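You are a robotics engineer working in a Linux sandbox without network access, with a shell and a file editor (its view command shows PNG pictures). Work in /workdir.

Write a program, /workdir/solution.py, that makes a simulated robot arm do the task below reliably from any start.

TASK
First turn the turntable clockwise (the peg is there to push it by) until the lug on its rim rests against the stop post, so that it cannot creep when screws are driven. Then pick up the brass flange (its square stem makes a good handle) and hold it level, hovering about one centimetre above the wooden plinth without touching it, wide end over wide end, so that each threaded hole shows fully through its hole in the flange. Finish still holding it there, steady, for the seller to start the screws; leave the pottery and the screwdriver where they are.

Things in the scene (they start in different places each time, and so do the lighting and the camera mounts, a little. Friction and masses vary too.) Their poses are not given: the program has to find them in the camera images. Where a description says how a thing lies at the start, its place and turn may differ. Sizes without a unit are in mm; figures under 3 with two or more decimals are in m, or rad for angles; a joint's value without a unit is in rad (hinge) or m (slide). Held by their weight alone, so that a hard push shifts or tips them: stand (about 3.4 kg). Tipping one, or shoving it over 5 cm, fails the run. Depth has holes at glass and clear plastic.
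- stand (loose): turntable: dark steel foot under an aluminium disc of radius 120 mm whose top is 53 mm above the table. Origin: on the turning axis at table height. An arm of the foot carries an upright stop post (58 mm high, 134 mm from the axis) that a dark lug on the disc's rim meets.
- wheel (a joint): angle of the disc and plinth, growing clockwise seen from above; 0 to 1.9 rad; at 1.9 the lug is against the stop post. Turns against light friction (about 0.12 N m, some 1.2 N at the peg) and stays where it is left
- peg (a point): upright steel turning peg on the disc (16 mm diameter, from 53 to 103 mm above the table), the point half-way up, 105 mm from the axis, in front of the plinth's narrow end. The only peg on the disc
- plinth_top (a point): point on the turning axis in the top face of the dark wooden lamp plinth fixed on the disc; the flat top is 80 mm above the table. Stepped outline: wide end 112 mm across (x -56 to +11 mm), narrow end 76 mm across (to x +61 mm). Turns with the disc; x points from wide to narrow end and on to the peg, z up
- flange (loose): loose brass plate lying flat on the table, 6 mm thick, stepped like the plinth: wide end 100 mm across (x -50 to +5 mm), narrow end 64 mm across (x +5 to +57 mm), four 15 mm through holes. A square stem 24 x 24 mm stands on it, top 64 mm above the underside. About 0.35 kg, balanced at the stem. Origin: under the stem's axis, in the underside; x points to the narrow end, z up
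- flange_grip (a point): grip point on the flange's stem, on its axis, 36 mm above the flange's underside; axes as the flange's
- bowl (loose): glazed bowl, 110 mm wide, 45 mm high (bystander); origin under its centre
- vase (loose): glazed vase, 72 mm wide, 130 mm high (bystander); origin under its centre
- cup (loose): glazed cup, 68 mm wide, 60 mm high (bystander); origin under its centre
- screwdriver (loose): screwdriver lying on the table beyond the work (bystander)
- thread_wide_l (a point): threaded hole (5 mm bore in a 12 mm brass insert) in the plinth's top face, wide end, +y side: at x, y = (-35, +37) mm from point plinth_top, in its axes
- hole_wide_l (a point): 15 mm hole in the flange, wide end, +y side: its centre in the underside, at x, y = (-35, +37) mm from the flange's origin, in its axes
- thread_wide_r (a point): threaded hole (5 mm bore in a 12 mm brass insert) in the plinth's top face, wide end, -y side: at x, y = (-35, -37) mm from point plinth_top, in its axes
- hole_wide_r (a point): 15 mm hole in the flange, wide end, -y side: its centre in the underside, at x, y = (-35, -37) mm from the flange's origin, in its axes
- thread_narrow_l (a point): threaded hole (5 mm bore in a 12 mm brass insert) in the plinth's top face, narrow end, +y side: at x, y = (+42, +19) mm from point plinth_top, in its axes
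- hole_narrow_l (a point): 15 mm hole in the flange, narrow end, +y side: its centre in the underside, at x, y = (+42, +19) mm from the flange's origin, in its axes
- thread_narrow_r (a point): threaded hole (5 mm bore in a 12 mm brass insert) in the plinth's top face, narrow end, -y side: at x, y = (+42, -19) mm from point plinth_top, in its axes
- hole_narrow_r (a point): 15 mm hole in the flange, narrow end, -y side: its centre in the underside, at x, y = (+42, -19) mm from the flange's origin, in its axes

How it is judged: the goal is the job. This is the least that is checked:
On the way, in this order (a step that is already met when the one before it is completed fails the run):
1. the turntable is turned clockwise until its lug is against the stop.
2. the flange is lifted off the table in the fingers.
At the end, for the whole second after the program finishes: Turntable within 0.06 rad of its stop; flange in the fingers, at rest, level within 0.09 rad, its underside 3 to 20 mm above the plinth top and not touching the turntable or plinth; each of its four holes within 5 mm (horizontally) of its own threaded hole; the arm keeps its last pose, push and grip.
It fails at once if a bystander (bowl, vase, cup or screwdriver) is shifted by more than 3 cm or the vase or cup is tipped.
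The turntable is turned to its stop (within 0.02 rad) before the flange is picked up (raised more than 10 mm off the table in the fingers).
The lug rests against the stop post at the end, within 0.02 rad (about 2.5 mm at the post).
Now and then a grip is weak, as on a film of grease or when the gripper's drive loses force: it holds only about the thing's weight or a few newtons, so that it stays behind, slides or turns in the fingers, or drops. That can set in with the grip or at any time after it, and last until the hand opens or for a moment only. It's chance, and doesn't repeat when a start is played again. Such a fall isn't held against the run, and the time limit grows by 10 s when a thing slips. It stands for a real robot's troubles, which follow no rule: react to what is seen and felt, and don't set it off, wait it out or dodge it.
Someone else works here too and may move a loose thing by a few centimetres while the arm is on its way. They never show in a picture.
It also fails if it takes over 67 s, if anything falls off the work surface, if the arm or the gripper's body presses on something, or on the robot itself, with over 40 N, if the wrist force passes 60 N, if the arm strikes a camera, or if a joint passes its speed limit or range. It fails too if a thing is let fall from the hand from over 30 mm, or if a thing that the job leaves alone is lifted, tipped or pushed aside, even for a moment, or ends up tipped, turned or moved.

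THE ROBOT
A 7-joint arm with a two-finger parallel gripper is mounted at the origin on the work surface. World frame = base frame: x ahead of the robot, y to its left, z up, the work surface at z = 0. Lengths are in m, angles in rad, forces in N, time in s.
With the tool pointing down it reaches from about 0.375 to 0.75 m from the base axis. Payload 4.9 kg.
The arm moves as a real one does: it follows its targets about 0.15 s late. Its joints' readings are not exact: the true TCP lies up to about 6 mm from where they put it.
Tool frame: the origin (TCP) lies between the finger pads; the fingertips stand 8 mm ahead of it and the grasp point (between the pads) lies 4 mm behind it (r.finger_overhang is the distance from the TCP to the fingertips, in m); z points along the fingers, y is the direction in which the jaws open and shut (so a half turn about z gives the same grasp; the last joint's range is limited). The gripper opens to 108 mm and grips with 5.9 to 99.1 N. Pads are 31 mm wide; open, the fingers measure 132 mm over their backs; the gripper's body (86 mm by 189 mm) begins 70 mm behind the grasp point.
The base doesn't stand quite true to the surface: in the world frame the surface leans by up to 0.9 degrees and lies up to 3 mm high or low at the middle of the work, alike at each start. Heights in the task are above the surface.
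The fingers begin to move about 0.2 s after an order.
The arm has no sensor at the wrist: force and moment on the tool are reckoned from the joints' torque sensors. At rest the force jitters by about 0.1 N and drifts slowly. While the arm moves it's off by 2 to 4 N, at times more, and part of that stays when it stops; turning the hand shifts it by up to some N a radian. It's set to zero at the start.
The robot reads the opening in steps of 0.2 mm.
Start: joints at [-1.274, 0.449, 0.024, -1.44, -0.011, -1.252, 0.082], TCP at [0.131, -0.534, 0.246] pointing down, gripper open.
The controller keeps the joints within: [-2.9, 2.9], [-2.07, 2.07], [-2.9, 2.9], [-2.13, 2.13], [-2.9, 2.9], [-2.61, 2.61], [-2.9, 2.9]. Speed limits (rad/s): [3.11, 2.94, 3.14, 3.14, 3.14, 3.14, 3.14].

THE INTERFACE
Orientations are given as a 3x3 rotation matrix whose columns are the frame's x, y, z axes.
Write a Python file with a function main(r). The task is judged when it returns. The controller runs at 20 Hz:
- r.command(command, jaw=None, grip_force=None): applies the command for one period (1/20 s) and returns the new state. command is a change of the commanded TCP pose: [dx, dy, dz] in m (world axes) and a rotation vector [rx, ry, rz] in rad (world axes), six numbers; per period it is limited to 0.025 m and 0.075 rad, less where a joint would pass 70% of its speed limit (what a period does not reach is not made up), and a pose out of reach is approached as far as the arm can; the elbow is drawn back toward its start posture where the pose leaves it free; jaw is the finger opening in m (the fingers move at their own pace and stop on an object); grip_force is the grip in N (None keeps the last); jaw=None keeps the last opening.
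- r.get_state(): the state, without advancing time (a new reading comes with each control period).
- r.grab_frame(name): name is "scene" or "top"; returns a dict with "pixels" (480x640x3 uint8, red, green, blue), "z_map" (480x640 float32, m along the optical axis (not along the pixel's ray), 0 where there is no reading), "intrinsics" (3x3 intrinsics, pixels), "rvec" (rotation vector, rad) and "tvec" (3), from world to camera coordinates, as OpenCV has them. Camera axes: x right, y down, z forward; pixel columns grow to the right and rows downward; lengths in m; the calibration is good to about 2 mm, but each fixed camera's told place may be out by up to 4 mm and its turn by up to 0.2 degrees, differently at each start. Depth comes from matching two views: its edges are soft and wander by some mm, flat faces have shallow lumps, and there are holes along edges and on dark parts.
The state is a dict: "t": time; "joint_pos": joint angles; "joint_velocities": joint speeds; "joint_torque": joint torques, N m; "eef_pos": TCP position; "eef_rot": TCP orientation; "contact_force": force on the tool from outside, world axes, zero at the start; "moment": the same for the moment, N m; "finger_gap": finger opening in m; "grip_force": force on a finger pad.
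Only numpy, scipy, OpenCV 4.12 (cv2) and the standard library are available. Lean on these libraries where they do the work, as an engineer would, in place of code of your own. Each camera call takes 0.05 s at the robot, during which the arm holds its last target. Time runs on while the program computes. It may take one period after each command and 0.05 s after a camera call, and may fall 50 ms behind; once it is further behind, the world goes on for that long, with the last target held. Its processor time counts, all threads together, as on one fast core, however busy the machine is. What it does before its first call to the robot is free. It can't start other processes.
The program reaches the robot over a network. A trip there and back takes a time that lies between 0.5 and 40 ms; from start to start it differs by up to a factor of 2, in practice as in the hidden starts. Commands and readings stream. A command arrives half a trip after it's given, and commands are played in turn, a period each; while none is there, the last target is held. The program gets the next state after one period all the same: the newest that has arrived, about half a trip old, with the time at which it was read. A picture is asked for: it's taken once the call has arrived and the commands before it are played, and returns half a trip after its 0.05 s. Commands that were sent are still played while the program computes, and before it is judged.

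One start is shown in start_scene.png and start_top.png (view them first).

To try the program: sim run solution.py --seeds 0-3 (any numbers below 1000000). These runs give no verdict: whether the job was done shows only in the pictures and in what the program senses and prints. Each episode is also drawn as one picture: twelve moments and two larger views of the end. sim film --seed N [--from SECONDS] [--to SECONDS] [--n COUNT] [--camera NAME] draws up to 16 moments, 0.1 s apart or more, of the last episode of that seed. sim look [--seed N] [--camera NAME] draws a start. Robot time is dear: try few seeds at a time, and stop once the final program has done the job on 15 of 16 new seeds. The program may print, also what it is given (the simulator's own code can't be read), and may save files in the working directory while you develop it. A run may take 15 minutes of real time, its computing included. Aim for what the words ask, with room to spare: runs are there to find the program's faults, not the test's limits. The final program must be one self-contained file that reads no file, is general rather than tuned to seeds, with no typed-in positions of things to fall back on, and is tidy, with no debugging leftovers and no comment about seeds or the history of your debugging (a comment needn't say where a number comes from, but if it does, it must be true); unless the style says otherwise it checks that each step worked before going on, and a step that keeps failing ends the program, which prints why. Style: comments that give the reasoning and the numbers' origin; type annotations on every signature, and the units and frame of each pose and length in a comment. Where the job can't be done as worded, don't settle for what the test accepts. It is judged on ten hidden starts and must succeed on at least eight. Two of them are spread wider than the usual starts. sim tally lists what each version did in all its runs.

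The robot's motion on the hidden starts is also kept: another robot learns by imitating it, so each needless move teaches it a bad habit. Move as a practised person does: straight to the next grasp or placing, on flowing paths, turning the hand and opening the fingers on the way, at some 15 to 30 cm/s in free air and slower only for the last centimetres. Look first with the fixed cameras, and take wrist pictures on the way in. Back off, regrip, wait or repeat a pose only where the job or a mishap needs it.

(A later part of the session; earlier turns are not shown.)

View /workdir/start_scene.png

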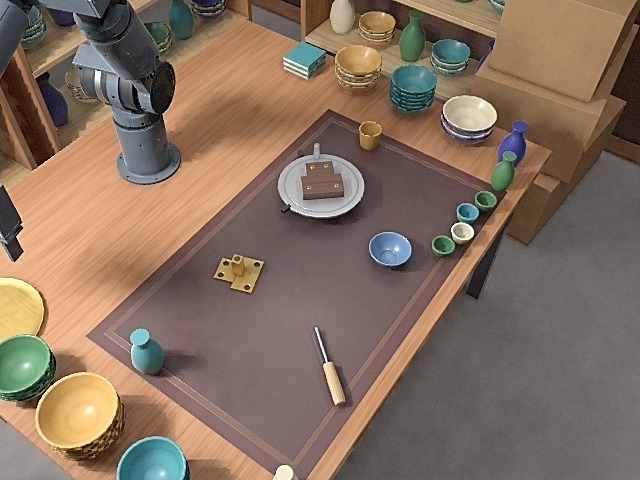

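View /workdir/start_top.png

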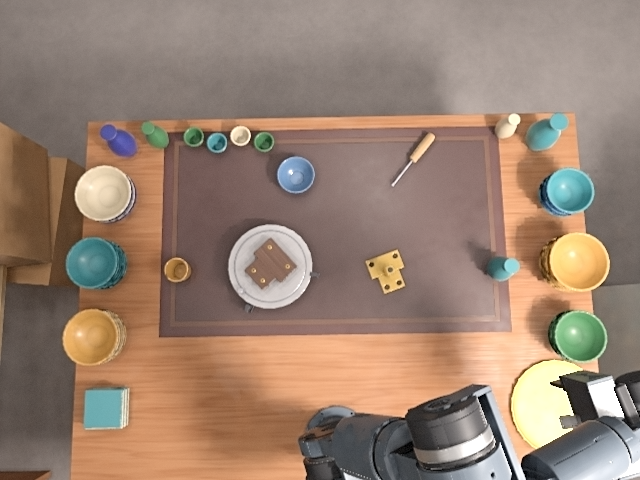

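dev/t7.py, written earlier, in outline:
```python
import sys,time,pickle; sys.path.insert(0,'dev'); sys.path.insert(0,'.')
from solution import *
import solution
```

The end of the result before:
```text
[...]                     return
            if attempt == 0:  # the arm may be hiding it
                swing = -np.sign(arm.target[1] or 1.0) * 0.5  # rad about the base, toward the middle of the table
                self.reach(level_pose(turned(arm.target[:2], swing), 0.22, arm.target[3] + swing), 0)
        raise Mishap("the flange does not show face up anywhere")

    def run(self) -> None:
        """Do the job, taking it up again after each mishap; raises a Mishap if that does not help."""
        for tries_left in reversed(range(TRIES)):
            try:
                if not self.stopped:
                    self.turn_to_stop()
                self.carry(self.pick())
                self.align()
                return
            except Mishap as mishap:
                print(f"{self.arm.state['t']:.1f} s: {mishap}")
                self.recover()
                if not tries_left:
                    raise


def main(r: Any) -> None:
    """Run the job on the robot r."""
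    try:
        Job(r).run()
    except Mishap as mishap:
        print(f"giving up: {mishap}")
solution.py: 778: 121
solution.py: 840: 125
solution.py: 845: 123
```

```bash
cd /workdir; cat > dev/t15.py <<'E'
from t7 import *
ims=[]
def crop(f,v,pts,h=30,k=8):
    px=v.camera.project(pts);u,w=px.mean(0).astype(int)
    im=cv2.resize(f['pixels'][w-h:w+h,u-h:u+h,::-1],None,fx=k,fy=k,interpolation=cv2.INTER_CUBIC)
    for q in px: cv2.circle(im,tuple(np.round((q-[u-h,w-h]+.5)*k-.5).astype(int)),1,(255,0,0),-1)
    return im
for nm in (12,11,7):
    log,fr=pickle.load(open(f'data/r{nm}.pkl','rb'));C={n:Camera(f) for t,n,f,s in fr[:2]};S0={n:find_stand(View(C[n],f),WORK_CENTRE,WORK_HALF).pose for t,n,f,s in fr[:2]}
    pk=[x for x in fr if x[0]=='pick'][0];v=View(C['scene'],pk[2]);st=find_stand(v,S0['scene'],.02).pose;print(nm,'stand',(st-S0['scene'])[:2]*1e3)
    E=np.vstack([PLATE_EDGES,HOLE_EDGES])[::2,:3]
    ims.append(crop(pk[2],v,place(st,np.vstack([PLINTH_EDGES,INSERT_EDGES])[::2,:3])))
    for tag,n,f,s in fr[-3:]:
        v=View(C[n],f);z=.09 if tag=='align' else .08
        b=fit_flange(v,level_pose(v.camera.slide(see_flange(v,level_pose(S0[n],z,st[3])),z),z,st[3]));print(tag,n,(b.pose-S0[n])[:2]*1e3,b.agree)
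        ims.append(crop(f,v,place(b.pose,E)))
cv2.imwrite('pics/z.png',np.vstack([np.hstack(ims[i:i+4]) for i in range(0,len(ims),4)]))
E
python3 dev/t15.py
```

View /workdir/pics/z.png

```text
12 stand [ 0.2 -0. ]
align scene [0.3 0.5] 0.9117647058823529
truth top [ 3.1 -2.2] 0.8369565217391305
truth scene [-1.1 -0.5] 0.7295597484276729
11 stand [ 0.3 -0.2]
align scene [ 0.9 -1.7] 0.9655172413793104
truth top [ 1.4 -1.3] 0.7771739130434783
truth scene [-0.1  0.1] 0.7025316455696202
7 stand [ 0.1 -0.5]
align scene [-0.9  0.4] 0.904
truth top [-0.8  0.8] 0.9222222222222223
truth scene [-0.9  0.5] 0.9308176100628931
```

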